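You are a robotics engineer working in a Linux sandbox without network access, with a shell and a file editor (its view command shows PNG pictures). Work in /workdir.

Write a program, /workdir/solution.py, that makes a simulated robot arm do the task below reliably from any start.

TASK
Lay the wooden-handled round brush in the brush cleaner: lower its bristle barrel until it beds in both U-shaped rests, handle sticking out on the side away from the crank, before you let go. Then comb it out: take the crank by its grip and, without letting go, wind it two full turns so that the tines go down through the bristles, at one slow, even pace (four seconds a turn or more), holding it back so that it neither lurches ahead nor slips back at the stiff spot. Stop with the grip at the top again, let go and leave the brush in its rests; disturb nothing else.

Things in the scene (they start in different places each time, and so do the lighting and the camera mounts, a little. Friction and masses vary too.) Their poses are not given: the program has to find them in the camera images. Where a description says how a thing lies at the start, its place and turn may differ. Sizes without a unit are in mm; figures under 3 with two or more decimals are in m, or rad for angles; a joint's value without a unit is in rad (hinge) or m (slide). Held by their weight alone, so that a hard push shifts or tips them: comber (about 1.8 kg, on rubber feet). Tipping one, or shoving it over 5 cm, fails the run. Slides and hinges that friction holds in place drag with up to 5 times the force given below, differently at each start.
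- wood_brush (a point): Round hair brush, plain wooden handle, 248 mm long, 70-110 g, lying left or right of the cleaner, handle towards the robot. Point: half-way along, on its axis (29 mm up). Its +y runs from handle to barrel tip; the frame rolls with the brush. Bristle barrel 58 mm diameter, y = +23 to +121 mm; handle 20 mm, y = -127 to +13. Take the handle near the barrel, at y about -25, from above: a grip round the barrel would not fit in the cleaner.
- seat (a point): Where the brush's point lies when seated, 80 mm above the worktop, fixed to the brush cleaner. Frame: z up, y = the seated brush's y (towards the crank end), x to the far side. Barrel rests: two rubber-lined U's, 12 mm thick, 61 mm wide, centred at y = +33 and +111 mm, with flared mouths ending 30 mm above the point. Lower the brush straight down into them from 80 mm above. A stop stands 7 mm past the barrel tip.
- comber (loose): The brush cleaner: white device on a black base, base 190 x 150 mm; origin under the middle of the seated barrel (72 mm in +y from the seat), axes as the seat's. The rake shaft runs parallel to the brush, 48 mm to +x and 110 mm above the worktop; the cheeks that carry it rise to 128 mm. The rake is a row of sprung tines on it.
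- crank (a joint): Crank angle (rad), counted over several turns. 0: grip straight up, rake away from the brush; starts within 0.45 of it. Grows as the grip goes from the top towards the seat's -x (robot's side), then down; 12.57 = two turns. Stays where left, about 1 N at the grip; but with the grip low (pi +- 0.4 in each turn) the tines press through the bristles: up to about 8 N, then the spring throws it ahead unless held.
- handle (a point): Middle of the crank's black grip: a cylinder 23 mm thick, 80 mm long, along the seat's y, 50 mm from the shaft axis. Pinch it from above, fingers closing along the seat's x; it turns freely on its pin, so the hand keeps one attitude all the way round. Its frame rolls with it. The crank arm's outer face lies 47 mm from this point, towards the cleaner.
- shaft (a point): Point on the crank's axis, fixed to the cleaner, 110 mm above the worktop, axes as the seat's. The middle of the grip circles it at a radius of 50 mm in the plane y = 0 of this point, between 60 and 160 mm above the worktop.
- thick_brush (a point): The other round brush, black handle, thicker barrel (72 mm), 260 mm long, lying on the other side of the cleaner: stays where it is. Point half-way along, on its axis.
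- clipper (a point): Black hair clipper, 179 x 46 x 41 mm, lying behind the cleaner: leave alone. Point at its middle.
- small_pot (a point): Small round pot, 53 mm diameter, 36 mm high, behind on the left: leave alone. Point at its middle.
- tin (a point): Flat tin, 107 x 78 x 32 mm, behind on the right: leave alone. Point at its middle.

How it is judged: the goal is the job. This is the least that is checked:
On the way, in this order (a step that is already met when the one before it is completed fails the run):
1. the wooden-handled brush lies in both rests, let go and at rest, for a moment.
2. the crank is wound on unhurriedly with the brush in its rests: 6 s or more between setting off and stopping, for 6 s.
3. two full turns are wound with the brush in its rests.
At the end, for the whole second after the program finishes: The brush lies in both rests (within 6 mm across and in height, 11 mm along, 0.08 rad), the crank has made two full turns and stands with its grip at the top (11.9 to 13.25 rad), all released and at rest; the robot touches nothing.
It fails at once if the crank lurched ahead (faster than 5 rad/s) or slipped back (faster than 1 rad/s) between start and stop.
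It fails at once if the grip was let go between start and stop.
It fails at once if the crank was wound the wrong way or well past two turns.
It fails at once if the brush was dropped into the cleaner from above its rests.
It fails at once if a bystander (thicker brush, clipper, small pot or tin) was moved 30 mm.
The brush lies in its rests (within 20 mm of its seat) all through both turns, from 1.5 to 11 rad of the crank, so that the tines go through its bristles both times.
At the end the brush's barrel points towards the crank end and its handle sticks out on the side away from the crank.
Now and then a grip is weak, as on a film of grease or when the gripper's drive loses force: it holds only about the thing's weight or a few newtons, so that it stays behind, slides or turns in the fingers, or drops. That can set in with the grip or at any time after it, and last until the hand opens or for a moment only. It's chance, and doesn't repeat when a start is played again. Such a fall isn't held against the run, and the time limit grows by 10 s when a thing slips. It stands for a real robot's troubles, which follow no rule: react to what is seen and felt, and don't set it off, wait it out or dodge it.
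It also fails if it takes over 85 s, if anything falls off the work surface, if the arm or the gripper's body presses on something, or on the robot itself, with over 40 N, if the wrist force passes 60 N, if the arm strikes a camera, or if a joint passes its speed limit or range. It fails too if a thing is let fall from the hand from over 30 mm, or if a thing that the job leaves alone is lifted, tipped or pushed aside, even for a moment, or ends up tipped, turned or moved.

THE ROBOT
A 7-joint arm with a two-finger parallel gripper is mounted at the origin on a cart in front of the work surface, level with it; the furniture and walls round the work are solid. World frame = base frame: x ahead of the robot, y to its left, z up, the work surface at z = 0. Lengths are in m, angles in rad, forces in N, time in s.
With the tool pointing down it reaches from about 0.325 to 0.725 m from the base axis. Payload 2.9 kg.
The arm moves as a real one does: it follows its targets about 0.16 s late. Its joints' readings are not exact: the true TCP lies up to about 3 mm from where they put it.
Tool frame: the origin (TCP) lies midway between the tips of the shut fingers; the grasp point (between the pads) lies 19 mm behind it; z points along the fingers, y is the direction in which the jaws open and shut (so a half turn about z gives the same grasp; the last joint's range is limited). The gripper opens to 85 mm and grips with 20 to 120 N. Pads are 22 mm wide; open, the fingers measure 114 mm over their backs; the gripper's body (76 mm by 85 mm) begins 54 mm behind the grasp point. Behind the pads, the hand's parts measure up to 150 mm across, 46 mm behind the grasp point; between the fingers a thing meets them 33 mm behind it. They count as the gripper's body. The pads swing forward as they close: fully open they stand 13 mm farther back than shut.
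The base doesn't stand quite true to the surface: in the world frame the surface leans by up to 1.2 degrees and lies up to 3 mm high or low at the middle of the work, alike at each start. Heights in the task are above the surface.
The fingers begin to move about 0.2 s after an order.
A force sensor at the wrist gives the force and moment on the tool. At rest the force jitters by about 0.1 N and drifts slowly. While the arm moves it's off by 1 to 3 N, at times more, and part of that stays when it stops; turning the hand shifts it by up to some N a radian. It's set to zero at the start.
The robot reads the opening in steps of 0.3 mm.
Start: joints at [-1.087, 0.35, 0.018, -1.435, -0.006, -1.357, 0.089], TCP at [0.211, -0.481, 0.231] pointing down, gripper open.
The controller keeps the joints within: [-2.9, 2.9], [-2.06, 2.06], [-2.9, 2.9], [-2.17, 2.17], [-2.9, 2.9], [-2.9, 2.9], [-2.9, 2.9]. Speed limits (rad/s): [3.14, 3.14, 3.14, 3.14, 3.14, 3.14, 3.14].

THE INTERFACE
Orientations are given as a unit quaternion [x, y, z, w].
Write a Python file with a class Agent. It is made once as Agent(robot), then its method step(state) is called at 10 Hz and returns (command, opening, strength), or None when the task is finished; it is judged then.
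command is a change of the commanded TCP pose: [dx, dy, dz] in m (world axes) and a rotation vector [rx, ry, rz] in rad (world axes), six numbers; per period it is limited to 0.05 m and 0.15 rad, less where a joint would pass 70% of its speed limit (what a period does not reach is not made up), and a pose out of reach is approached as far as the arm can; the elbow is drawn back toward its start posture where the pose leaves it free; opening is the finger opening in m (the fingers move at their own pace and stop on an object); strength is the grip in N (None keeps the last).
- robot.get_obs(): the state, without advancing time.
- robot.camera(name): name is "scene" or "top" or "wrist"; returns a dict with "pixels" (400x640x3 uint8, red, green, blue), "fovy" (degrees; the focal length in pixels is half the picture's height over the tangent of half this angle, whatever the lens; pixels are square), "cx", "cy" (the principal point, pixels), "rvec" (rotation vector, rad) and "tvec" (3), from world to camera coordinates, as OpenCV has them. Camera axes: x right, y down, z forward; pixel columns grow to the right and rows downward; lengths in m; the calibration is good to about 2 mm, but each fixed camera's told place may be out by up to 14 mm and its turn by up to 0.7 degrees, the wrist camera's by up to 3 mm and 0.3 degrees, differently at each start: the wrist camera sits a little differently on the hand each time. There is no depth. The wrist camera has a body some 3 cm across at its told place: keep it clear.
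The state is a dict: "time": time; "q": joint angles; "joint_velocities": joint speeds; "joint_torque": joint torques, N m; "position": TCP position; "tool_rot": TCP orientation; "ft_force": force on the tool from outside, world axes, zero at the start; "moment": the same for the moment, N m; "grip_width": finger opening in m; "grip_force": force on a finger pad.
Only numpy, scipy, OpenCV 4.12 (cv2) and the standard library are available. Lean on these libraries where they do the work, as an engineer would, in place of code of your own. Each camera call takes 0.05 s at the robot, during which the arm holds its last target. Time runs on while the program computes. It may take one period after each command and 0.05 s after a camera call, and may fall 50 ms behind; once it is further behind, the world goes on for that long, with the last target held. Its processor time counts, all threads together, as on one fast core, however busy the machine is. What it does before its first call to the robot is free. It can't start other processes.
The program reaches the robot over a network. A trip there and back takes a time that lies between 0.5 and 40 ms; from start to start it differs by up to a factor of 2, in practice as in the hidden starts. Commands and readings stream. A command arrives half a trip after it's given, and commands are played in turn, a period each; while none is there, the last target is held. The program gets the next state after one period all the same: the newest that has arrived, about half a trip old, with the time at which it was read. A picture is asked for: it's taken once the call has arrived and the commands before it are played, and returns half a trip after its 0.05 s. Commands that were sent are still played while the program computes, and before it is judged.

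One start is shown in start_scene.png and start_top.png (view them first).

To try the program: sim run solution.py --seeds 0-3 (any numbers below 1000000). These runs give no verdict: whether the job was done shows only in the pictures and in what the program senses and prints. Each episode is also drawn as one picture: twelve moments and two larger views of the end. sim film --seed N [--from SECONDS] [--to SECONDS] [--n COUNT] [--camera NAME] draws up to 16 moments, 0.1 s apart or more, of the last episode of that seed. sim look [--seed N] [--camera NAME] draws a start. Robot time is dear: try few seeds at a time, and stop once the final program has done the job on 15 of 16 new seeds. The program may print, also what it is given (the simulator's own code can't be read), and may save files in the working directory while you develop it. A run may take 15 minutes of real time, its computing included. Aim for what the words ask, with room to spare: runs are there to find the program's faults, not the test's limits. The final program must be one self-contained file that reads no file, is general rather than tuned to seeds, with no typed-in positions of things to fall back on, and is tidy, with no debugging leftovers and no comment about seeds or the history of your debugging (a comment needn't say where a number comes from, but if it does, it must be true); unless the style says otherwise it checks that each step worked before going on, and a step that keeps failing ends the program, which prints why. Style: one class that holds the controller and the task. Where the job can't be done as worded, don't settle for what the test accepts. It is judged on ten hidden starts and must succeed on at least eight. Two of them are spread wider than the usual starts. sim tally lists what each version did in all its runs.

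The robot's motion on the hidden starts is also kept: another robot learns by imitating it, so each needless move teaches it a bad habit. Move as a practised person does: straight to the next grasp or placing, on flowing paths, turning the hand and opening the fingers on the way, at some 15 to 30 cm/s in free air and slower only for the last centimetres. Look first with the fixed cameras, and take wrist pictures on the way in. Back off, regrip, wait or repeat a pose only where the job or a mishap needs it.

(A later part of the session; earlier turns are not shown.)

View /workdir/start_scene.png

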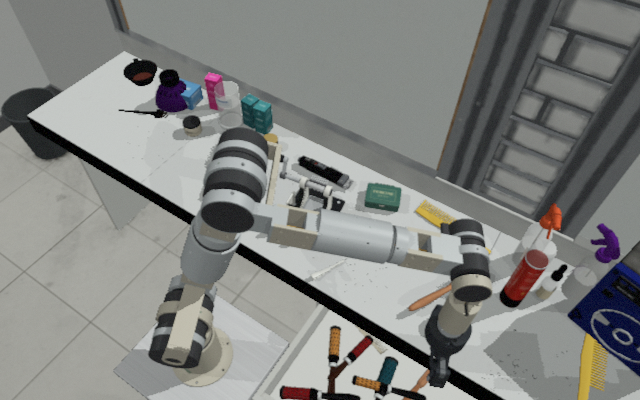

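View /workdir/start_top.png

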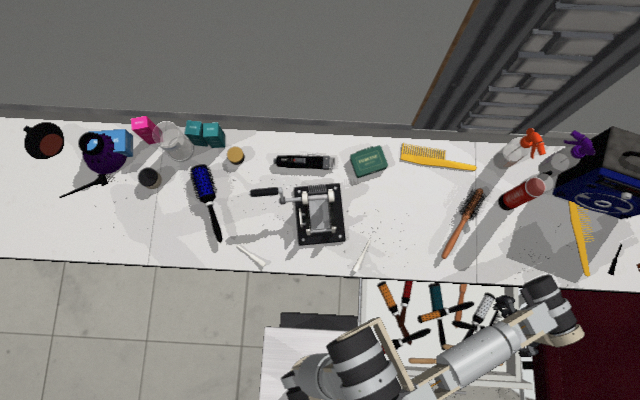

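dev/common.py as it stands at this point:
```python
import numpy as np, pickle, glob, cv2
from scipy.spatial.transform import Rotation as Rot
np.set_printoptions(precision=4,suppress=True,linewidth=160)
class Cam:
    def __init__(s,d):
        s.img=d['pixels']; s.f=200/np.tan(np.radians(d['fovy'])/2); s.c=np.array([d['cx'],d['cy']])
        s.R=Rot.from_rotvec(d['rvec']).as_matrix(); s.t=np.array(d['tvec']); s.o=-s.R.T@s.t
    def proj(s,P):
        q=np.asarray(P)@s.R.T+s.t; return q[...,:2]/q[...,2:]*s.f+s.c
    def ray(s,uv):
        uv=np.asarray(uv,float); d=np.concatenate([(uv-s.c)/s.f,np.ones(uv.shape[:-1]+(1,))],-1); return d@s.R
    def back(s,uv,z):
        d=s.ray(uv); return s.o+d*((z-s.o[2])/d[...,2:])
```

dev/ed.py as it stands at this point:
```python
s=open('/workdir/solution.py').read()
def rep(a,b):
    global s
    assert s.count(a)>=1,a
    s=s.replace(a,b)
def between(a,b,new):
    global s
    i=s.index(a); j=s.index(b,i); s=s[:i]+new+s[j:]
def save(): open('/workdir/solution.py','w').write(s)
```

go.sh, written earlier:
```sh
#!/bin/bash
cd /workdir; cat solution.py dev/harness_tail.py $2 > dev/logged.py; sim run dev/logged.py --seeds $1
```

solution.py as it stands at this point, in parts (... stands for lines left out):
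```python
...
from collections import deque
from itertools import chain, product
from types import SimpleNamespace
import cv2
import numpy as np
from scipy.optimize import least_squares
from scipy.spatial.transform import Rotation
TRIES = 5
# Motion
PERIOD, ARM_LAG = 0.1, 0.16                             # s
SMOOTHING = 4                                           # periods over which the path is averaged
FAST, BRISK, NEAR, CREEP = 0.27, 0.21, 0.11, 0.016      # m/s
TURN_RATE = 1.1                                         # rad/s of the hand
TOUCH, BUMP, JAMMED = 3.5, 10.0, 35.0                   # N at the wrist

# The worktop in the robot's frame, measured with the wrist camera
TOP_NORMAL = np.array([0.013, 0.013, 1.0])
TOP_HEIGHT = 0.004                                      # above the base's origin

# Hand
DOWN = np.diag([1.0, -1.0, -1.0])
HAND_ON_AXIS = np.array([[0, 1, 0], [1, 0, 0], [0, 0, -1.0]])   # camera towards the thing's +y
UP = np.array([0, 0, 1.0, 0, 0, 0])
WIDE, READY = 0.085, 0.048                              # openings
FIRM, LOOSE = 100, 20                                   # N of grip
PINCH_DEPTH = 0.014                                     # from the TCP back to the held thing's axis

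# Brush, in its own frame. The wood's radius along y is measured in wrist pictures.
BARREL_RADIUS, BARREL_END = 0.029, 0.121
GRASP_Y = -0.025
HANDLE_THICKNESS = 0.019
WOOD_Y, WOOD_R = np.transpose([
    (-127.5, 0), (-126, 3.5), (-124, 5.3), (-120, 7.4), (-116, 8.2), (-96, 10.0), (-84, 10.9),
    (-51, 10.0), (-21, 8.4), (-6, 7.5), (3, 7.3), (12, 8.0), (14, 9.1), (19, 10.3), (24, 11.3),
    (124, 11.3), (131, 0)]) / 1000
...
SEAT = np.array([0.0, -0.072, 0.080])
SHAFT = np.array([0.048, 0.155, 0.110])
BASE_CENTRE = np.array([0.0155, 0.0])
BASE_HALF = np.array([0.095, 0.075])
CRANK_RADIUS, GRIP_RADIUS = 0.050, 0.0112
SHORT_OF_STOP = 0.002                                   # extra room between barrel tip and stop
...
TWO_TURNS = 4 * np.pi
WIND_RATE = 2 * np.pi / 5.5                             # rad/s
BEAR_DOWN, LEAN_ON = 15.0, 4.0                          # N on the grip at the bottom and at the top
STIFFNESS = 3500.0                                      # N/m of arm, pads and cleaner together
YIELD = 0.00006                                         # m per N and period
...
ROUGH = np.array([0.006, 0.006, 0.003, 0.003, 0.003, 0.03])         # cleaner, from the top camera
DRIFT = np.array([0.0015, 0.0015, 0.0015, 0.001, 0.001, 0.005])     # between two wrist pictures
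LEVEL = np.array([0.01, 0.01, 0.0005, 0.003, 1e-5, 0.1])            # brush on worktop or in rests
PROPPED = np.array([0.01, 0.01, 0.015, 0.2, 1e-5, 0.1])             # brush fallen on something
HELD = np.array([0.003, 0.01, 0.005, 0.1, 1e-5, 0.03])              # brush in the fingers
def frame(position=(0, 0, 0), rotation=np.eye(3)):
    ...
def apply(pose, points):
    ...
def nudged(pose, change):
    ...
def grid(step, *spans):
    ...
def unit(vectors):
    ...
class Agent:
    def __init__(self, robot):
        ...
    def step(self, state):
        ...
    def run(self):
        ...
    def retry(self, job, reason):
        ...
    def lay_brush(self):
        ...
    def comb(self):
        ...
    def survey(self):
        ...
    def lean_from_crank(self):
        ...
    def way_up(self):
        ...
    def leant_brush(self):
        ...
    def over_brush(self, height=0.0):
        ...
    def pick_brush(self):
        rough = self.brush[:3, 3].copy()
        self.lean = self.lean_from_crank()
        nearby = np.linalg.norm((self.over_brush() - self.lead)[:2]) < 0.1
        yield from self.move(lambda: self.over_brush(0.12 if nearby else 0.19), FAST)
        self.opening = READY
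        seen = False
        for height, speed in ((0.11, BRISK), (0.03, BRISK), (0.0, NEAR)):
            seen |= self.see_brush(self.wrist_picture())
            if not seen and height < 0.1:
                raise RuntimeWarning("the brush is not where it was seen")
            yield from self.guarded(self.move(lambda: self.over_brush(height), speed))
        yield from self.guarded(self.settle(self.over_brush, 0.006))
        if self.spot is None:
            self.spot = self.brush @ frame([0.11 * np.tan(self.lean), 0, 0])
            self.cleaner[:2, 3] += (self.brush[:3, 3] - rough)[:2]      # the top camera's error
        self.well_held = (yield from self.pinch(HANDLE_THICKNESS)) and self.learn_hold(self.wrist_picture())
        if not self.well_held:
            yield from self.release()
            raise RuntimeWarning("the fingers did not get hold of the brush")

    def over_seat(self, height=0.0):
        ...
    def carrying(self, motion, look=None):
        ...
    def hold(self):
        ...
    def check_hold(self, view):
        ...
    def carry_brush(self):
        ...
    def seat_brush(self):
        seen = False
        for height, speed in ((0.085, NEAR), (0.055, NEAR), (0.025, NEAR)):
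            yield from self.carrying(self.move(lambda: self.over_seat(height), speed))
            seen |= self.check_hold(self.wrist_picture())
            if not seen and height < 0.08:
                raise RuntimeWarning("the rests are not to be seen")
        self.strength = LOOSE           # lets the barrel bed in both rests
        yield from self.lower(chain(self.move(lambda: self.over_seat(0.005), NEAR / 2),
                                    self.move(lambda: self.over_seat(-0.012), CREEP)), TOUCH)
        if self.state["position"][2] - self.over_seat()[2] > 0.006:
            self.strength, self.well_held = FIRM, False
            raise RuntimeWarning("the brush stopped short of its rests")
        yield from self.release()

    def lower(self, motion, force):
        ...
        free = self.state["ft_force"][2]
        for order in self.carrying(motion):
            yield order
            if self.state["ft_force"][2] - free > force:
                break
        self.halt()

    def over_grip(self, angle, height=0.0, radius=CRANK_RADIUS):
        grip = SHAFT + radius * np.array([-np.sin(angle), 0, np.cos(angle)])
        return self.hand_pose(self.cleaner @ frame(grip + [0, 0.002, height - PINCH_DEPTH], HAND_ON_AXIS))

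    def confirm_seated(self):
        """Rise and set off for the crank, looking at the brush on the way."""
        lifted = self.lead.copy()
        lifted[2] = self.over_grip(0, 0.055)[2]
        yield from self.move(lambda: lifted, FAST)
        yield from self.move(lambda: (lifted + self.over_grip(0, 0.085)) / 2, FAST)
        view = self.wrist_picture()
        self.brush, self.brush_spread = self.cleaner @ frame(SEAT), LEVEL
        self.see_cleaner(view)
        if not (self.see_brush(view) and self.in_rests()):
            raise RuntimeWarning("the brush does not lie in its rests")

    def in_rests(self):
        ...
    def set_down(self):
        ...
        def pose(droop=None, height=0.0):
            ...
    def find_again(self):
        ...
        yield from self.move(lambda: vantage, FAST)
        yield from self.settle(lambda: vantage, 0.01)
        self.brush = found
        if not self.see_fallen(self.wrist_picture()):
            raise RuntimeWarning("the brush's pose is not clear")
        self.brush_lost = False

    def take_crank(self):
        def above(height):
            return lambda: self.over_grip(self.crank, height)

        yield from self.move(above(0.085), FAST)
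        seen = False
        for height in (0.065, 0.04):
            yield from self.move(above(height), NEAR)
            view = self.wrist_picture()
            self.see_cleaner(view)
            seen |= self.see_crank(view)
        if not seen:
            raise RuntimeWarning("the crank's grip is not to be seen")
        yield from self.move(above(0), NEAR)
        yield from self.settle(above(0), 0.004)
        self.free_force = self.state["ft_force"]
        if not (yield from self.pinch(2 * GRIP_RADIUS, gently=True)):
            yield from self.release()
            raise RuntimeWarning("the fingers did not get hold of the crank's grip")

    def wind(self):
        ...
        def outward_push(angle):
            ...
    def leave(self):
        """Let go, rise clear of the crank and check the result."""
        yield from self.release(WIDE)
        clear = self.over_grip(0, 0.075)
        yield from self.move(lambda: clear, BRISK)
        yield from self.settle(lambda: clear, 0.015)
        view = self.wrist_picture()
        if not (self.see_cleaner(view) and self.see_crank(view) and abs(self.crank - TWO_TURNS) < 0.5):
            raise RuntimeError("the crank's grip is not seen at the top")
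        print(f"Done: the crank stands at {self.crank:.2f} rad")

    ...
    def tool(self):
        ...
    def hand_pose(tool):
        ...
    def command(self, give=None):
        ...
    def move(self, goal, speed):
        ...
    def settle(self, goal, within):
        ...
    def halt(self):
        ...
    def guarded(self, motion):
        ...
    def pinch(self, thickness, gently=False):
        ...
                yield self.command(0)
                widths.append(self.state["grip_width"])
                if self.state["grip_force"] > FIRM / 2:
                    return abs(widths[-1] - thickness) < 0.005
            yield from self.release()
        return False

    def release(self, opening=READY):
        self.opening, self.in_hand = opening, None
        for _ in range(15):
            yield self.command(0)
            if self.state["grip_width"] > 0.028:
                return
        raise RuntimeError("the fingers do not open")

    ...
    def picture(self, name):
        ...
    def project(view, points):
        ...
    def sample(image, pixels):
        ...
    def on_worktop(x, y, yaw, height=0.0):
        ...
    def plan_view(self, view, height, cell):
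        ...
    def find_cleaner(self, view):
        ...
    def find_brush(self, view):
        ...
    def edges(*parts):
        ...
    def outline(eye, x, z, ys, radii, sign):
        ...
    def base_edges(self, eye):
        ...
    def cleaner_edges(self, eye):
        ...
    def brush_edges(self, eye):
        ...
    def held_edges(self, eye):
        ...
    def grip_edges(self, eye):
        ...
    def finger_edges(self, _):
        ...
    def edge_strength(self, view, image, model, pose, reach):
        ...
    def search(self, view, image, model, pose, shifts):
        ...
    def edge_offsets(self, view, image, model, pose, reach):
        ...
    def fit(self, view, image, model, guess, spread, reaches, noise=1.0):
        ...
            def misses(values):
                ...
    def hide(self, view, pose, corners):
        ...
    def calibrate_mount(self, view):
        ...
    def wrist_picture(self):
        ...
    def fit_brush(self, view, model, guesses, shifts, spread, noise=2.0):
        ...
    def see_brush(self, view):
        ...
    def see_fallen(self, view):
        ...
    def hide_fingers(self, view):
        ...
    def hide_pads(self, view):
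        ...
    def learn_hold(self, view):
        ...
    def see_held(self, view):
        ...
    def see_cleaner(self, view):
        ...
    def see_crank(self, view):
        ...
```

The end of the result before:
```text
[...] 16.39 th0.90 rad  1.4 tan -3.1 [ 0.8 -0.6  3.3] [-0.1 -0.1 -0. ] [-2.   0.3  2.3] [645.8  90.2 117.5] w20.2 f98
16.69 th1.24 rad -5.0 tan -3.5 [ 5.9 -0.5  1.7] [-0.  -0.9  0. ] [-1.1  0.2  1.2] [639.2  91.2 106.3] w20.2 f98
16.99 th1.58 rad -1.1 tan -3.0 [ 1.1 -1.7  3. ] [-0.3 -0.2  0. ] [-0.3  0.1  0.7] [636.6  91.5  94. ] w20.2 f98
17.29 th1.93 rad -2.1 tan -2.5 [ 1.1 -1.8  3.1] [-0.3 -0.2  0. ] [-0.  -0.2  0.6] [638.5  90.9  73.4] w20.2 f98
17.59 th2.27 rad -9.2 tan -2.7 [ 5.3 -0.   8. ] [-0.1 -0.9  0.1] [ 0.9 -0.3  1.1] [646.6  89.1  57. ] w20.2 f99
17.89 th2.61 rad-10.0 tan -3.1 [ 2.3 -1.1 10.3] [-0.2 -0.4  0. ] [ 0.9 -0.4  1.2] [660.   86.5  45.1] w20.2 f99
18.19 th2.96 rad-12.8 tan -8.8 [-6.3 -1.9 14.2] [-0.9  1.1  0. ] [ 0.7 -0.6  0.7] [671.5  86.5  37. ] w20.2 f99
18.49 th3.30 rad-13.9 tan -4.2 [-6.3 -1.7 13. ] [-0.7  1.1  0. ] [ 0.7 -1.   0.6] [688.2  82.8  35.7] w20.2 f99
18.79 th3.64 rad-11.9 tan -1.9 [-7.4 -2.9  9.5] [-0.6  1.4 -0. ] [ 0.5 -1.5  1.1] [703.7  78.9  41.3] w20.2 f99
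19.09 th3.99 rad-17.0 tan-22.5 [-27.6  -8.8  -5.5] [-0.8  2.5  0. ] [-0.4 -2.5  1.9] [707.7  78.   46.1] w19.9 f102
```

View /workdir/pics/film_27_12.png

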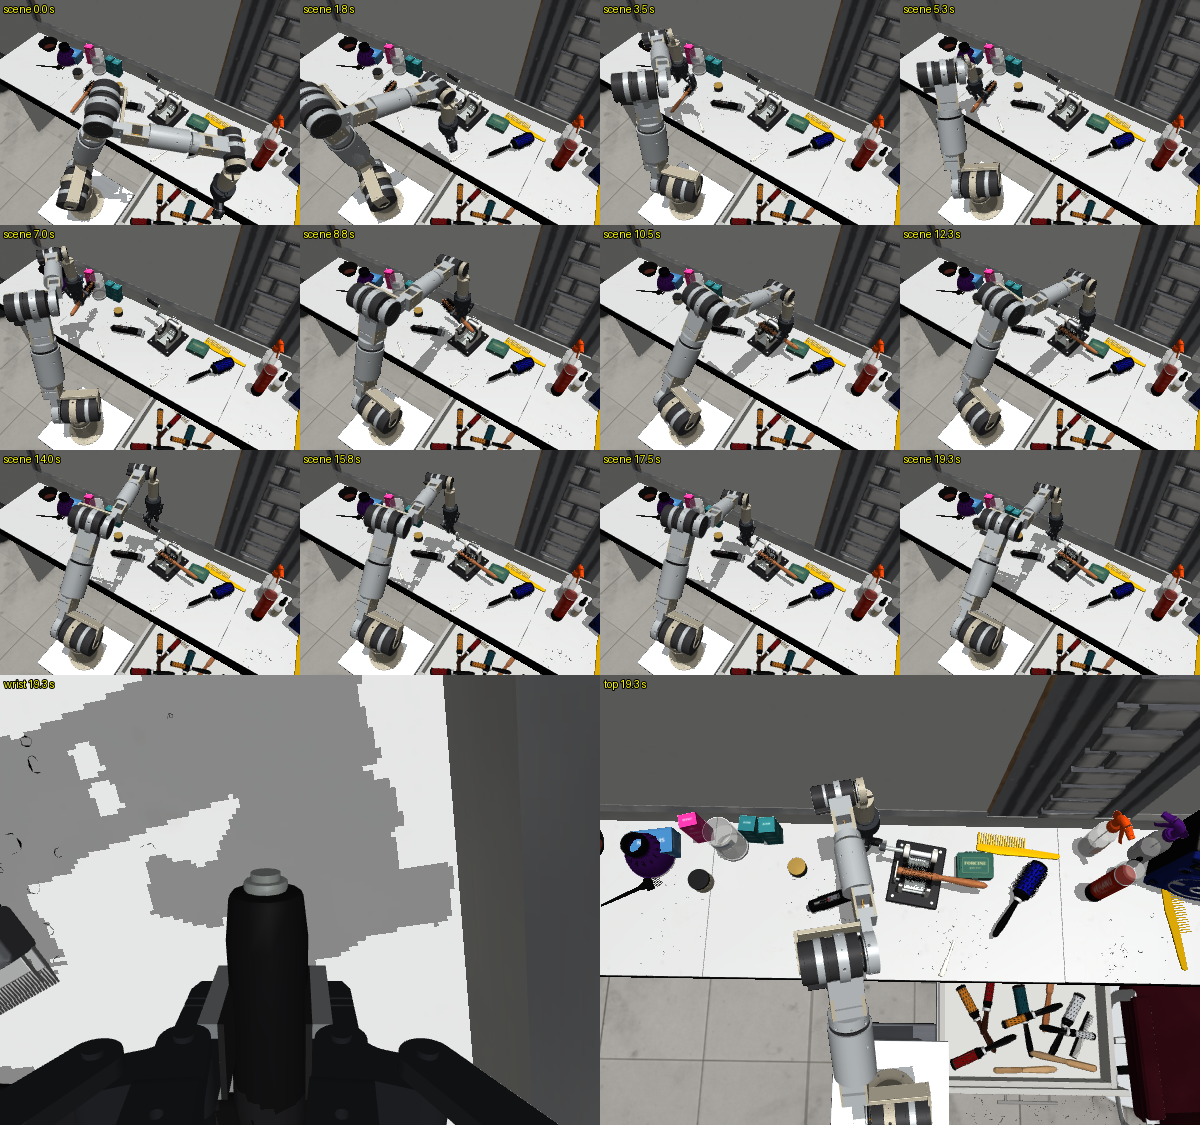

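```bash
cd /workdir; sim film --seed 12 --from 18.6 --to 19.3 --n 4 --camera scene; cd dev; python3 show.py -2 l 18.5 19.4; python3 show.py -2 n | tail -4 | cut -c1-120; cat looks2.py; ls looks | head -4; ls
```

View /workdir/start_scene.png

```text
picture: /workdir/pics/part_2_12.png
18.59 [718.  76.  50.] [694.3  81.4  37.2] [ 1.5 -0.1 -3.4] [-5.8 -1.2 12.5] [-0.49  1.03  0.02] w20.2 f99 cpu0
18.69 [722.  76.  54.] [699.8  80.   39.2] [ 1.5 -0.1 -3.4] [-5.2 -1.5 11.7] [-0.44  1.01  0.02] w20.2 f99 cpu0
18.79 [726.  75.  59.] [703.7  78.9  41.3] [ 1.5 -0.1 -3.4] [-8.3 -1.4  9.9] [-0.37  1.49 -0.02] w20.2 f99 cpu0
18.89 [728.  75.  64.] [707.6  78.1  43.6] [ 1.5 -0.1 -3.4] [-7.6 -1.6  5.6] [-0.33  1.28  0.  ] w20.2 f98 cpu1
18.99 [731.  74.  69.] [708.6  77.9  45.1] [ 1.5 -0.1 -3.4] [-19.4  -2.4   0.3] [-0.31  1.63  0.01] w20.2 f99 cpu1
19.09 [733.  74.  75.] [707.7  78.   46.1] [ 1.5 -0.1 -3.4] [-29.5  -3.5  -4.9] [-0.29  2.64  0.  ] w19.9 f102 cpu1
19.19 [733.  74.  75.] [706.7  78.1  47.1] [ 1.5 -0.1 -3.4] [-34.4  -4.1 -12.8] [-0.33  3.57 -0.02] w19.9 f105 cpu0
13.38 cleaner_edges [607.7 -62.2  -5.3 -10.8   0.8  -0.4] 83 104
13.38 grip_edges [692.9  80.6 152.2 -10.8   0.8  -0.4] 43 48
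13.64 cleaner_edges [607.4 -62.6  -5.5 -10.8   0.8  -0.5] 51 74
13.64 grip_edges [692.5  80.3 152.1 -10.9   8.5  -0.5] 40 48
from rp import *
base=Replay(1,True); a=base.a; d0=base.shots[0][2]; rows=[]
for f in sorted(glob.glob('looks/*.png')):
    d=dict(d0,pixels=cv2.imread(f)[:,:,::-1]); base.q=[d]; v=a.picture('top')
    try: c=a.find_cleaner(v)
    except RuntimeError: print('NO CLEANER',f); continue
    b=a.find_brush(v)
    if b is None: print('NO BRUSH',f,base.last['brush match']); continue
    g=S.apply(np.linalg.inv(b)@c,[[.048+dx,y,.16] for dx in(-.012,.012) for y in np.linspace(.1,.198,10)])
    def clr(y0,y1,hw): return np.hypot(np.maximum(abs(g[:,0])-hw,0),np.maximum(np.maximum(y0-g[:,1],g[:,1]-y1),0)).min()*1000
    rows.append((int(f[10:13]),*base.last['cleaner match'],*base.last['brush match'],*fmt(c)[[0,1,3]],*fmt(b)[[0,1,3]],clr(-.045,-.005,.068),clr(-.07,.02,.05),clr(.03,.07,.025)))
R=np.array(rows); print(R.min(0)); print(R.max(0)); print(R[np.argsort(R[:,-3:].min(1))[:12]].round(1)); print(R[np.argsort(R[:,4])[:4]].round(2)); print(R[np.argsort(R[:,2])[:4]].round(2)); np.save('data/looks.npy',R)
for k in range(1,len(fs)):
    r=Replay(k,True); print(k,fmt(r.a.brush),fmt(r.tag('brush')[2][2][0]))
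top_100.png
top_101.png
top_102.png
top_103.png
calib.py
common.py
data
e20.py
e21.py
ed.py
go.sh
harness_tail.py
ident.py
inj.py
inj2.py
logged.py
looks
looks.py
looks2.py
m2.py
mkinj.sh
off2.py
off3.py
off4.py
off5.py
off6.py
off7.py
off8.py
off9.py
offline.py
pics
probe0.py
probe1.py
rp.py
show.py
summ.py
t20.py
t21.py
tri.py
v11.py
v12_noted.py
```

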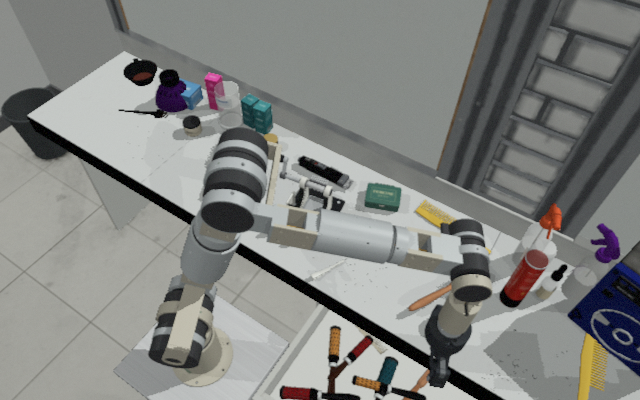

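View /workdir/pics/part_2_12.png

```bash
cd /workdir/dev; python3 - <<'E'
from common import *
R=np.load('data/looks.npy'); print(R[0]); 
x,y,yaw=R[:,5],R[:,6],np.radians(R[:,7])
far=x+98*np.cos(yaw)-157*np.sin(yaw)
print(np.percentile(x,[0,5,25,50,75,95,100]),np.percentile(np.degrees(yaw),[0,5,50,95,100]),np.percentile(far,[0,5,25,50,75,80,85,90,95,100]))
print(np.c_[R[:,0],x,y,np.degrees(yaw),far][np.argsort(-far)[:16]].round(0))
fs=sorted(glob.glob('data/run_*'))
for k in range(len(fs)):
    try: log,shots,notes=pickle.load(open(fs[k],'rb')); P=np.array([l['st']['position'] for l in log]); i=P[:,0].argmax(); print(k,P[i]*1000,log[i]['st']['q'].round(2))
    except Exception as e: print(k,e)
log,shots,notes=pickle.load(open(fs[-2],'rb'))
for l in log[-12:]: print(l['st']['q'].round(3), l['st']['joint_torque'].round(1))
ims=[s[2]['pixels'][...,::-1] for s in shots[-3:]]+[shots[0][2]['pixels'][...,::-1]]
cv2.imwrite('/tmp/z.png',np.vstack([np.hstack(ims[:2]),np.hstack(ims[2:4])]))
E
```

View /tmp/z.png

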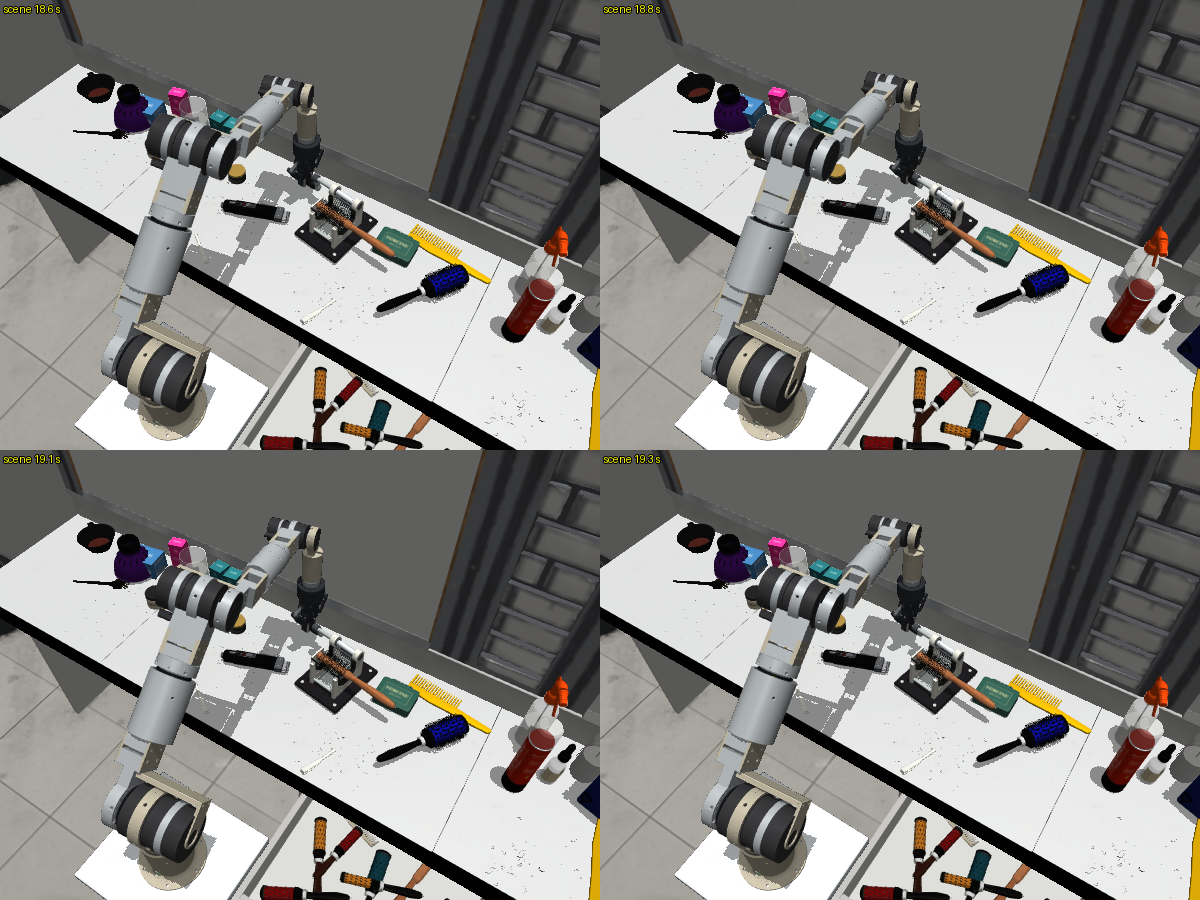

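```text
[100.       0.2186   0.9135   0.       0.8573 560.3     78.5      9.3    418.     314.3    -59.     118.3454 103.3757  88.1753]
[410.5   430.55  469.825 501.45  548.9   598.545 645.8  ] [-21.4   -16.745   0.5    14.615  18.2  ] [476.5198 508.7034 561.5102 604.3482 652.2637 659.6129 671.3929 686.4443 702.4565 738.6822]
[[283. 600. -67. -17. 739.]
 [131. 596. -69. -14. 729.]
 [185. 607. -66.  -8. 727.]
 [327. 608. -70.  -8. 727.]
 [277. 588. -21. -16. 726.]
 [137. 590. 139. -11. 717.]
 [124. 619.  -6.   0. 716.]
 [227. 613. -76.  -0. 713.]
 [102. 598. -70.  -5. 710.]
 [113. 598. -32.  -5. 709.]
 [151. 642. -46.  12. 707.]
 [296. 560.   0. -19. 704.]
 [172. 629. 149.   9. 702.]
 [165. 646.  51.  15. 701.]
 [308. 574.  80. -11. 700.]
 [221. 577. -15. -10. 700.]]
0 [663.2403  49.5813  82.8963] [ 0.09  0.79  0.11 -1.12 -0.08 -1.26 -1.1 ]
1 [665.2418  43.6234  86.6035] [ 0.07  0.79  0.11 -1.12 -0.09 -1.26 -1.11]
2 [ 589.8081 -140.402   166.9299] [-0.19  0.56  0.08 -1.29 -0.09 -1.29 -1.62]
3 [670.7421 223.2046  75.1358] [ 0.32  0.89  0.15 -0.94 -0.13 -1.33 -0.89]
4 [641.1577  28.7835  86.2874] [ 0.07  0.73  0.08 -1.23 -0.06 -1.2  -1.18]
5 [592.6582  20.4966 190.9264] [ 0.1   0.5   0.15 -1.35 -0.26 -1.31 -1.53]
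6 [697.3451 106.216   82.0792] [ 0.15  0.89  0.15 -0.94 -0.12 -1.34 -1.23]
7 [626.7272 289.5501  77.8681] [ 0.43  0.85  0.13 -1.01 -0.1  -1.3  -1.27]
8 [614.5232  42.2639  87.416 ] [ 0.1   0.67  0.06 -1.32 -0.04 -1.17 -1.58]
9 [575.4095 113.3643  86.4073] [ 0.24  0.61  0.05 -1.43 -0.03 -1.12 -1.15]
10 [677.5931 103.0458  88.0799] [ 0.16  0.83  0.12 -1.04 -0.1  -1.3  -1.25]
11 [576.8823 285.4456  89.939 ] [ 0.48  0.73  0.09 -1.21 -0.06 -1.22 -0.92]
12 [610.5252 234.4755  90.1157] [ 0.38  0.75  0.1  -1.17 -0.07 -1.24 -1.29]
13 [550.7071 247.278   88.9528] [ 0.46  0.65  0.05 -1.36 -0.03 -1.15 -1.11]
14 [651.1467  90.1588 168.4909] [ 0.13  0.7   0.15 -1.06 -0.11 -1.41 -1.14]
15 [561.4903  50.5204 161.2162] [ 0.06  0.47  0.16 -1.45 -0.08 -1.24 -1.38]
16 [513.0299  44.2736 162.0045] [ 0.14  0.38  0.05 -1.58 -0.03 -1.2  -1.17]
17 [632.2146  56.537  219.9161] [ 0.07  0.6   0.17 -1.08 -0.09 -1.47 -1.51]
18 [ 510.039  -158.3183  235.686 ] [-0.32  0.35  0.15 -1.43 -0.07 -1.38 -1.47]
19 [625.8456 236.3289 202.3659] [ 0.35  0.71  0.16 -0.94 -0.11 -1.51 -0.85]
20 [548.1014 114.6901 157.6093] [ 0.17  0.46  0.17 -1.47 -0.09 -1.23 -1.08]
21 [669.3455 103.1557 157.6903] [ 0.12  0.75  0.22 -1.   -0.16 -1.43 -1.18]
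22 [708.6332  77.9184  45.0911] [ 0.1   0.96  0.15 -0.9  -0.12 -1.33 -1.15]
23 [683.1871 117.5067  84.9879] [ 0.17  0.85  0.13 -1.   -0.1  -1.31 -1.02]
[ 0.137  0.845  0.112 -1.135 -0.094 -1.184 -1.132] [ -2.1 -18.4   2.4  12.7  -1.3   0.1  -0.1]
[ 0.134  0.86   0.118 -1.114 -0.098 -1.196 -1.129] [ -2.3 -20.2   2.4  14.6  -1.2   0.9  -0.1]
[ 0.13   0.875  0.122 -1.09  -0.102 -1.209 -1.13 ] [ -2.1 -20.3   2.7  15.1  -1.3   1.3  -0.1]
[ 0.126  0.889  0.125 -1.064 -0.103 -1.221 -1.135] [ -2.1 -20.9   2.7  15.2  -1.3   1.2  -0.1]
[ 0.121  0.902  0.129 -1.036 -0.106 -1.235 -1.14 ] [ -1.6 -21.5   2.7  14.8  -1.3   0.8  -0.1]
[ 0.117  0.915  0.133 -1.007 -0.109 -1.25  -1.144] [ -1.7 -22.1   2.7  14.7  -1.2   0.6  -0.1]
[ 0.113  0.927  0.138 -0.978 -0.114 -1.268 -1.147] [ -1.5 -22.9   2.7  15.   -1.3   0.5  -0.1]
[ 0.11   0.938  0.142 -0.951 -0.117 -1.288 -1.149] [ -1.5 -24.2   2.7  17.   -1.7   1.2  -0.1]
[ 0.107  0.948  0.147 -0.925 -0.121 -1.307 -1.151] [ -1.4 -26.8   2.4  18.1  -1.8   0.9  -0.1]
[ 0.104  0.957  0.153 -0.902 -0.123 -1.329 -1.154] [ -1.7 -30.4   2.4  23.6  -2.7   2.3  -0.1]
[ 0.102  0.966  0.159 -0.883 -0.124 -1.354 -1.156] [ -1.7 -34.2   2.4  29.2  -3.6   4.1  -0.1]
[ 0.1    0.973  0.164 -0.866 -0.125 -1.376 -1.157] [ -1.4 -39.6   2.4  34.4  -4.3   5.3  -0.1]
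```

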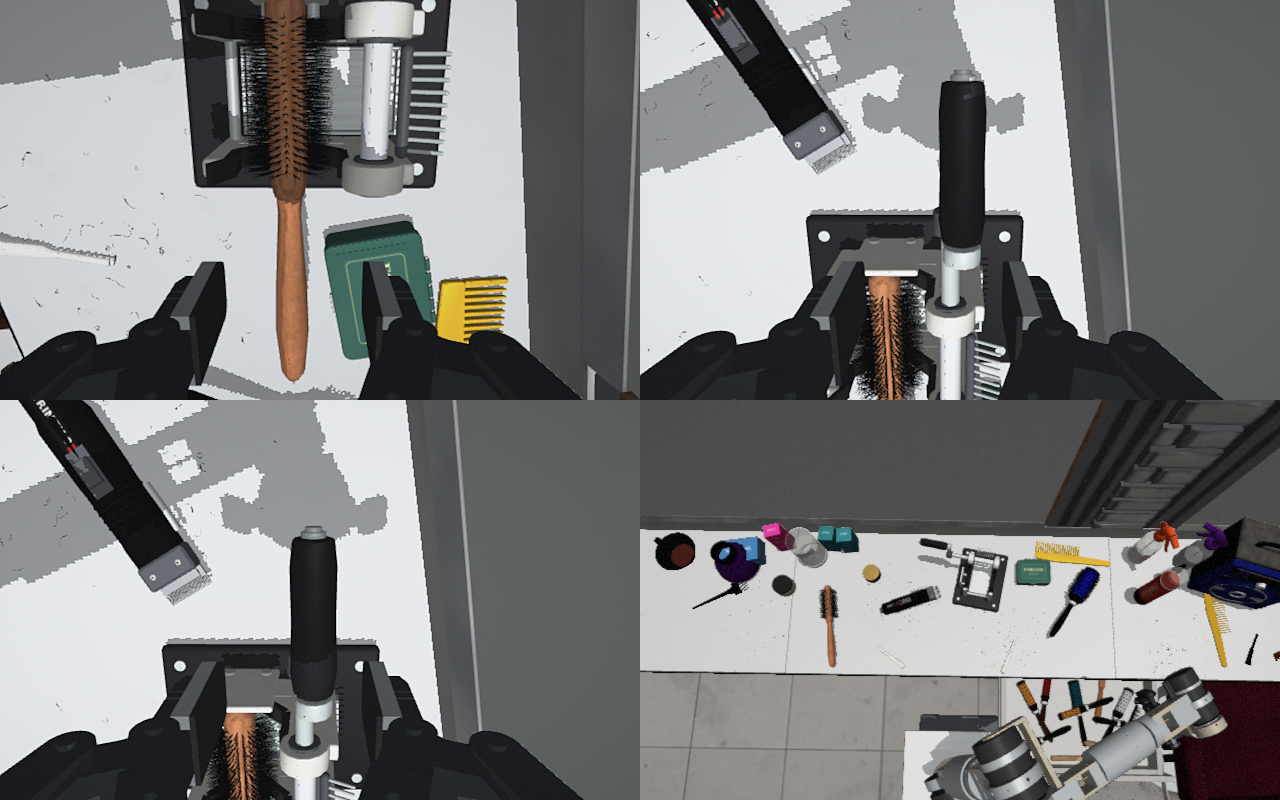

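```bash
cd /workdir/dev; python3 - <<'E'
from common import *
import sys; sys.path.insert(0,'..'); import solution as S
fs=sorted(glob.glob('data/run_*'))
log,shots,notes=pickle.load(open(fs[-2],'rb'))
for s in shots[-3:]:
    c=Cam(s[2]); g=c.img.astype(float).mean(2); print('eye',c.o)
    for row in (30,120,220):
        p=g[row,380:]; d=p[2:]-p[:-2]; idx=[i for i in range(1,len(d)-1) if abs(d[i])>7 and abs(d[i])>=abs(d[i-1]) and abs(d[i])>abs(d[i+1])]
        out=[]
        for i in idx[-5:]:
            uv=[380+i+1,row]; r=c.ray(uv); out.append((uv[0],int(d[i]),'x@top %.3f'%c.back(np.array([uv],float),-0.007)[0,0],'dx/dz %.3f'%(r[0]/r[2])))
        print(row,out)
# back edge in every start's top picture
for k in range(len(fs)):
    log,shots,notes=pickle.load(open(fs[k],'rb')); c=Cam(shots[0][2]); xs=np.arange(.7,.85,.001); res=[]
    for y in (-0.1,0,0.1,0.2):
        P=np.c_[xs,0*xs+y,0*xs-.007]; uv=c.proj(P).astype(np.float32); v=cv2.remap(c.img,uv[None],None,1)[0].mean(1); res.append(xs[np.argmin(v[4:]-v[:-4])+2])
    print(k,np.round(res,3),c.o)
E
```

```text
eye [ 0.6366 -0.0425  0.3399]
30 [(448, 202, 'x@top 0.731', 'dx/dz -0.273'), (517, -165, 'x@top 0.781', 'dx/dz -0.417'), (580, -7, 'x@top 0.827', 'dx/dz -0.549'), (584, 18, 'x@top 0.830', 'dx/dz -0.557'), (636, 56, 'x@top 0.867', 'dx/dz -0.665')]
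120 [(520, -143, 'x@top 0.780', 'dx/dz -0.415'), (580, -8, 'x@top 0.826', 'dx/dz -0.547'), (584, 13, 'x@top 0.830', 'dx/dz -0.556'), (632, 70, 'x@top 0.866', 'dx/dz -0.662'), (636, -63, 'x@top 0.869', 'dx/dz -0.671')]
220 [(412, 98, 'x@top 0.687', 'dx/dz -0.145'), (524, -167, 'x@top 0.780', 'dx/dz -0.413'), (584, 8, 'x@top 0.829', 'dx/dz -0.555'), (628, 59, 'x@top 0.865', 'dx/dz -0.659'), (632, -53, 'x@top 0.869', 'dx/dz -0.669')]
eye [0.7028 0.1293 0.3622]
30 [(416, -176, 'x@top 0.779', 'dx/dz -0.206'), (466, 67, 'x@top 0.818', 'dx/dz -0.311'), (470, -58, 'x@top 0.821', 'dx/dz -0.319')]
120 [(383, 99, 'x@top 0.744', 'dx/dz -0.110'), (426, -175, 'x@top 0.779', 'dx/dz -0.206'), (473, 76, 'x@top 0.818', 'dx/dz -0.311'), (476, -74, 'x@top 0.820', 'dx/dz -0.317')]
220 [(383, 239, 'x@top 0.731', 'dx/dz -0.077'), (436, -177, 'x@top 0.778', 'dx/dz -0.203'), (480, 82, 'x@top 0.817', 'dx/dz -0.308'), (483, -54, 'x@top 0.819', 'dx/dz -0.316')]
eye [0.7122 0.1535 0.3532]
30 [(408, -180, 'x@top 0.779', 'dx/dz -0.185'), (454, 61, 'x@top 0.813', 'dx/dz -0.281'), (458, -66, 'x@top 0.816', 'dx/dz -0.289')]
120 [(387, 98, 'x@top 0.753', 'dx/dz -0.115'), (418, -175, 'x@top 0.778', 'dx/dz -0.184'), (462, 76, 'x@top 0.814', 'dx/dz -0.281'), (465, -70, 'x@top 0.816', 'dx/dz -0.288')]
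220 [(429, -176, 'x@top 0.778', 'dx/dz -0.182'), (470, 69, 'x@top 0.813', 'dx/dz -0.279'), (473, -85, 'x@top 0.815', 'dx/dz -0.286')]
0 [0.787 0.787 0.788 0.789] [0.2897 0.0233 1.408 ]
1 [0.787 0.787 0.788 0.789] [0.2897 0.0233 1.408 ]
2 [0.782 0.782 0.78  0.781] [0.2874 0.0046 1.4284]
3 [0.765 0.766 0.767 0.767] [0.2832 0.0125 1.3904]
4 [0.794 0.797 0.796 0.796] [0.2731 0.0046 1.4353]
5 [0.768 0.767 0.768 0.77 ] [0.2795 0.0155 1.3973]
6 [0.782 0.782 0.78  0.781] [0.2874 0.0046 1.4284]
7 [0.768 0.767 0.768 0.77 ] [0.2795 0.0155 1.3973]
8 [0.781 0.782 0.782 0.779] [ 0.2648 -0.0051  1.4298]
9 [0.775 0.775 0.776 0.776] [0.2605 0.0116 1.423 ]
10 [0.793 0.794 0.794 0.794] [0.2981 0.0237 1.4321]
11 [0.768 0.768 0.77  0.767] [0.2517 0.0008 1.4088]
12 [0.777 0.778 0.778 0.779] [0.2546 0.0002 1.4372]
13 [0.778 0.779 0.777 0.778] [0.2783 0.0132 1.3991]
14 [0.786 0.786 0.786 0.782] [0.2788 0.0202 1.3961]
15 [0.781 0.781 0.783 0.783] [0.2592 0.0142 1.4227]
16 [0.777 0.776 0.779 0.778] [0.2738 0.0031 1.4295]
17 [0.709 0.795 0.797 0.796] [0.2632 0.0113 1.4253]
18 [0.787 0.787 0.788 0.789] [0.2897 0.0233 1.408 ]
19 [0.765 0.766 0.767 0.767] [0.2832 0.0125 1.3904]
20 [0.775 0.775 0.776 0.776] [0.2605 0.0116 1.423 ]
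21 [0.782 0.782 0.78  0.781] [0.2874 0.0046 1.4284]
22 [0.782 0.781 0.735 0.782] [0.2609 0.0049 1.4278]
23 [0.761 0.762 0.76  0.761] [0.2568 0.0097 1.3988]
```

```bash
cd /workdir/dev; python3 - <<'E'
from common import *
R=np.load('data/looks.npy')
x,y,yaw=R[:,5],R[:,6],np.radians(R[:,7])
far=x+98*np.cos(yaw)-157*np.sin(yaw)
fs=sorted(glob.glob('data/run_*')); log,shots,notes=pickle.load(open(fs[1],'rb')); c=Cam(shots[0][2])
ims=[]
for i in np.argsort(-far)[:30]:
    im=cv2.imread('looks/top_%d.png'%R[i,0]); cs,sn=np.cos(yaw[i]),np.sin(yaw[i])
    W=lambda a,b,z:np.array([x[i]+a*cs-b*sn,y[i]+a*sn+b*cs,z])/1000
    u=c.proj(W(30,110,30)).astype(int); x0,y0=u[0]-64,u[1]-50
    t=cv2.resize(im[y0:y0+100,x0:x0+128],None,fx=2.5,fy=2.5,interpolation=cv2.INTER_CUBIC)
    q=(c.proj(np.array([W(0,146,35),W(96,146,35),W(96,168,35),W(0,168,35)]))-[x0,y0])*2.5
    cv2.polylines(t,[q.astype(np.int32)],True,(0,0,255),1); cv2.putText(t,'%d %d'%(R[i,0],far[i]),(3,18),0,.6,(0,255,255),2); ims.append(t)
cv2.imwrite('/tmp/z.png',np.vstack([np.hstack(ims[i:i+6]) for i in range(0,30,6)]))
E
```

View /tmp/z.png

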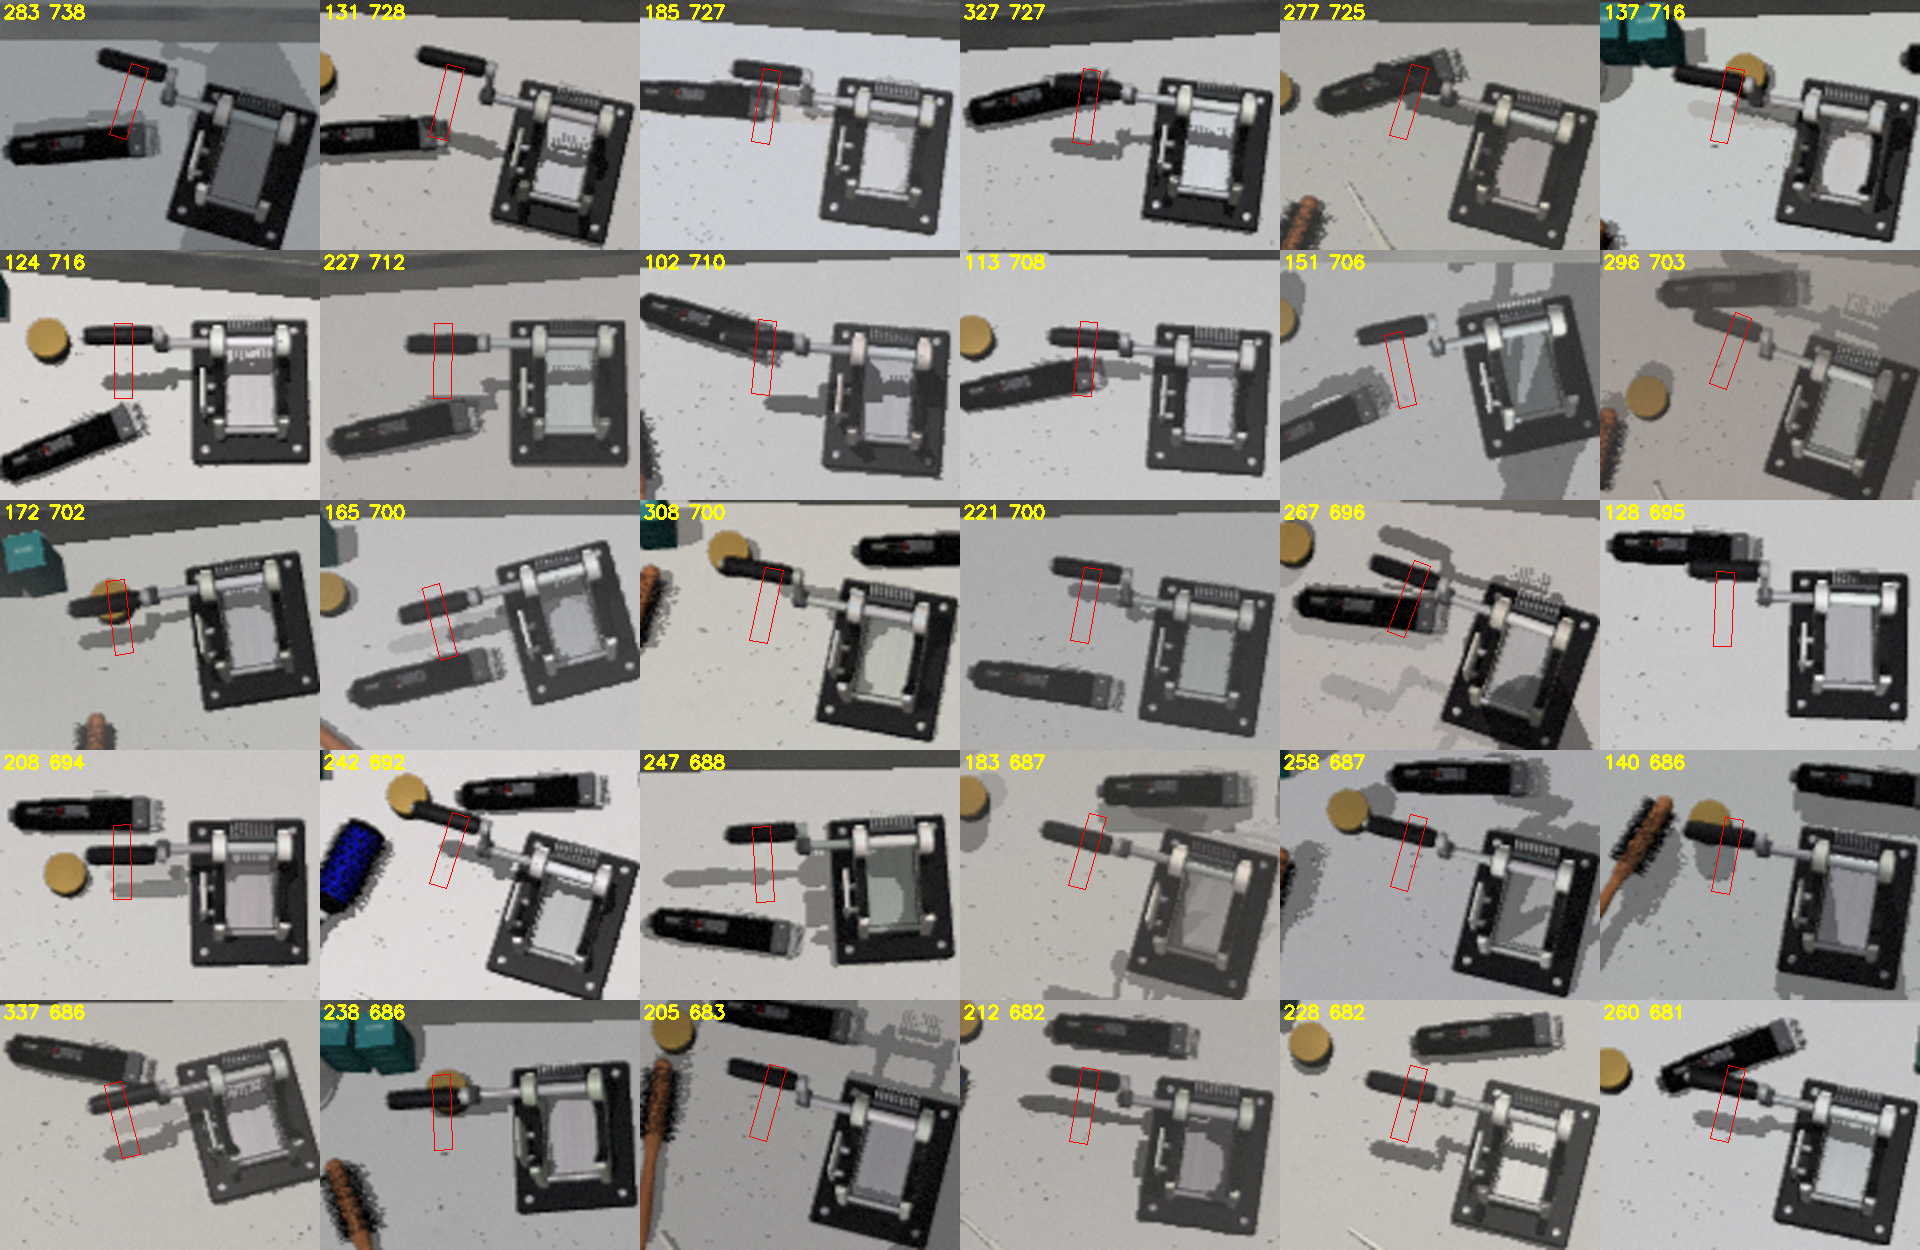

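```bash
cd /workdir/dev; python3 - <<'E'
from common import *
from scipy.optimize import least_squares
fs=sorted(glob.glob('data/run_*')); Q=[];P=[];Z=[]
for f in fs[1:]:
    log=pickle.load(open(f,'rb'))[0]
    for l in log[::5]: Q.append(l['st']['q']);P.append(l['st']['position']);Z.append(Rot.from_quat(l['st']['tool_rot']).as_matrix()[:,2])
Q,P,Z=map(np.array,(Q,P,Z))
def res(p):
    L1,L2,z0,Lt=p; w=P-Lt*Z-[0,0,z0]; return np.linalg.norm(w,axis=1)-np.sqrt(L1**2+L2**2+2*L1*L2*np.cos(Q[:,3]))
s=least_squares(res,[.41,.39,.3,.38]); print(s.x,res(s.x).std(), Q[:,3].min(),Q[:,3].max())
off=s.x[3]-s.x[2]
R=np.load('data/looks.npy'); x,y,yaw=R[:,5]/1000,R[:,6]/1000,np.radians(R[:,7])
def d(a,b,z,x=x,y=y,yaw=yaw): return np.hypot(np.hypot(x+a*np.cos(yaw)-b*np.sin(yaw),y+a*np.sin(yaw)+b*np.cos(yaw)),z+off)
pc=[0,1,50,90,95,98,100]
for n,v in (('far',d(.098,.157,.09)),('fartop',d(.083,.157,.125)),('top',d(.048,.157,.14)),('appr',d(.048,.157,.225)),('near',d(0,.157,.08)),('seat',d(0,-.097,.22)),('seat low',d(0,-.097,.06)),
  ('brush hi',d(0,-.025,.21,R[:,8]/1000,R[:,9]/1000,np.radians(R[:,10]))),('brush lo',d(0,-.025,.015,R[:,8]/1000,R[:,9]/1000,np.radians(R[:,10])))):
    print(n,np.percentile(v,pc).round(3),R[np.argsort(-v)[:4],0],R[np.argsort(v)[:2],0])
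print('dmin',np.sqrt(s.x[0]**2+s.x[1]**2+2*s.x[0]*s.x[1]*np.cos(2.17)))
print(np.percentile(R[:,8:11],pc,axis=0))
E
```

```text
[0.4509 0.3635 0.1564 0.2346] 0.007098188289960572 -2.1489538010970093 -0.5447430903262429
far [0.53  0.54  0.65  0.722 0.738 0.753 0.789] [172. 137. 238. 283.] [239. 220.]
fartop [0.528 0.538 0.646 0.718 0.732 0.748 0.784] [172. 137. 238. 283.] [239. 220.]
top [0.502 0.512 0.618 0.695 0.705 0.722 0.758] [137. 172. 238. 283.] [239. 220.]
appr [0.545 0.554 0.653 0.726 0.736 0.752 0.786] [137. 172. 238. 283.] [239. 220.]
near [0.434 0.445 0.556 0.638 0.649 0.665 0.704] [137. 172. 238. 283.] [239. 220.]
seat [0.508 0.521 0.596 0.669 0.687 0.712 0.745] [337. 151. 165. 265.] [310. 139.]
seat low [0.434 0.448 0.534 0.614 0.634 0.661 0.697] [337. 151. 165. 265.] [310. 139.]
brush hi [0.525 0.548 0.669 0.725 0.742 0.752 0.778] [208. 168. 308. 276.] [270. 307.]
brush lo [0.448 0.475 0.611 0.672 0.69  0.701 0.728] [208. 168. 308. 276.] [270. 307.]
dmin 0.3880079476499178
[[ 359.9   -477.4   -144.3  ]
 [ 392.337 -459.907 -134.819]
 [ 505.5    243.25   -93.3  ]
 [ 573.45   416.18   -62.39 ]
 [ 587.605  446.315  -57.215]
 [ 609.434  475.494  -50.81 ]
 [ 652.1    506.8    -39.8  ]]
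```

```bash
cd /workdir/dev; cat > e22.py <<'E'
import ed
from ed import *
between('    def over_grip(','    def confirm_seated','')
rep('    def take_crank(self):','''    def over_grip(self, angle, height=0.0, radius=CRANK_RADIUS):
        """The hand at the crank's grip: upright, but leaning off the wall where that is near."""
        farthest = apply(self.cleaner, SHAFT + [CRANK_RADIUS, 0, 0])[0]
        lean = np.clip((farthest + KNUCKLE_ROOM - WALL_X) / KNUCKLE_RISE, 0, 0.5) * max(-np.sin(angle), 0)
        centre = SHAFT + radius * np.array([-np.sin(angle), 0, np.cos(angle)])
        grip = nudged(self.cleaner, [*centre, 0, -lean, 0])
        return self.hand_pose(grip @ frame([0, 0.002, height - PINCH_DEPTH], HAND_ON_AXIS))

    def take_crank(self):''')
rep("# The worktop in the robot's frame,","# The worktop and the wall behind it in the robot's frame,")
rep("above the base's origin\n","above the base's origin\nWALL_X = 0.774\n")
rep("held thing's axis\n","held thing's axis\nKNUCKLE_ROOM, KNUCKLE_RISE = 0.079, 0.085               # beside that axis, and above it\n")
rep('''        yield from self.release(WIDE)
''','''        yield from self.release()
''')
rep('''    def release(self, opening=READY):
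        self.opening, self.in_hand = opening, None''','''    def release(self):
        self.opening, self.in_hand = READY, None''')
save()
E
python3 e22.py; python3 - <<'E'
from common import *
import sys; sys.path.insert(0,'..'); import solution as S
fs=sorted(glob.glob('data/run_*')); log,shots,notes=pickle.load(open(fs[-1],'rb'))
class R:
    def get_obs(s): return shots[0][3]
    def camera(s,n): return s.d
r=R(); a=S.Agent(r); r.d=shots[0][2]; c=a.find_cleaner(a.picture('top'))
r.d=shots[-2][2]; v=a.picture('top'); seat=c@S.frame(S.SEAT)
f=a.fit(v,v.warmth,a.brush_edges,seat,S.LEVEL,(4,2)); print(f.agree,f.shown,np.linalg.inv(seat)@f.pose)
cv2.imwrite('/tmp/z.png',shots[-2][2]['pixels'][...,::-1])
E
./go.sh 12,283,172
```

```text
158 172 [[ 1.     -0.0042  0.      0.0003]
 [ 0.0042  1.     -0.     -0.0013]
 [ 0.      0.      1.      0.    ]
 [ 0.      0.      0.      1.    ]]
seed 12: ran (30.93 s, 0.15 s of it while the program computed)
  peaks (forces smoothed over 0.04 s; joint_speed as a share of its limit): {'wrist_N': 19.57, 'joint_speed': 0.42}
  printed:
    Done: the crank stands at 12.50 rad
    after True True [-0.7 -3.2 -1.5  0.1 -0.3 -0.1]
seed 283: ran (30.75 s, 0.05 s of it while the program computed)
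  peaks (forces smoothed over 0.04 s; joint_speed as a share of its limit): {'wrist_N': 19.52, 'joint_speed': 0.46}
  printed:
    Done: the crank stands at 12.51 rad
    after True True [-0.6 -2.1 -0.8  0.1 -0.1 -0.1]
seed 172: ran (27.92 s)
  peaks (forces smoothed over 0.04 s; joint_speed as a share of its limit): {'wrist_N': 16.81, 'joint_speed': 0.57}
  printed:
    Giving up at 26.6 s: the crank's grip is not seen at the top
seed 12 drawn, picture: /workdir/pics/film_30_12.png
seed 172 drawn, picture: /workdir/pics/film_30_172.png
seed 283 drawn, picture: /workdir/pics/film_30_283.png
3 run
```

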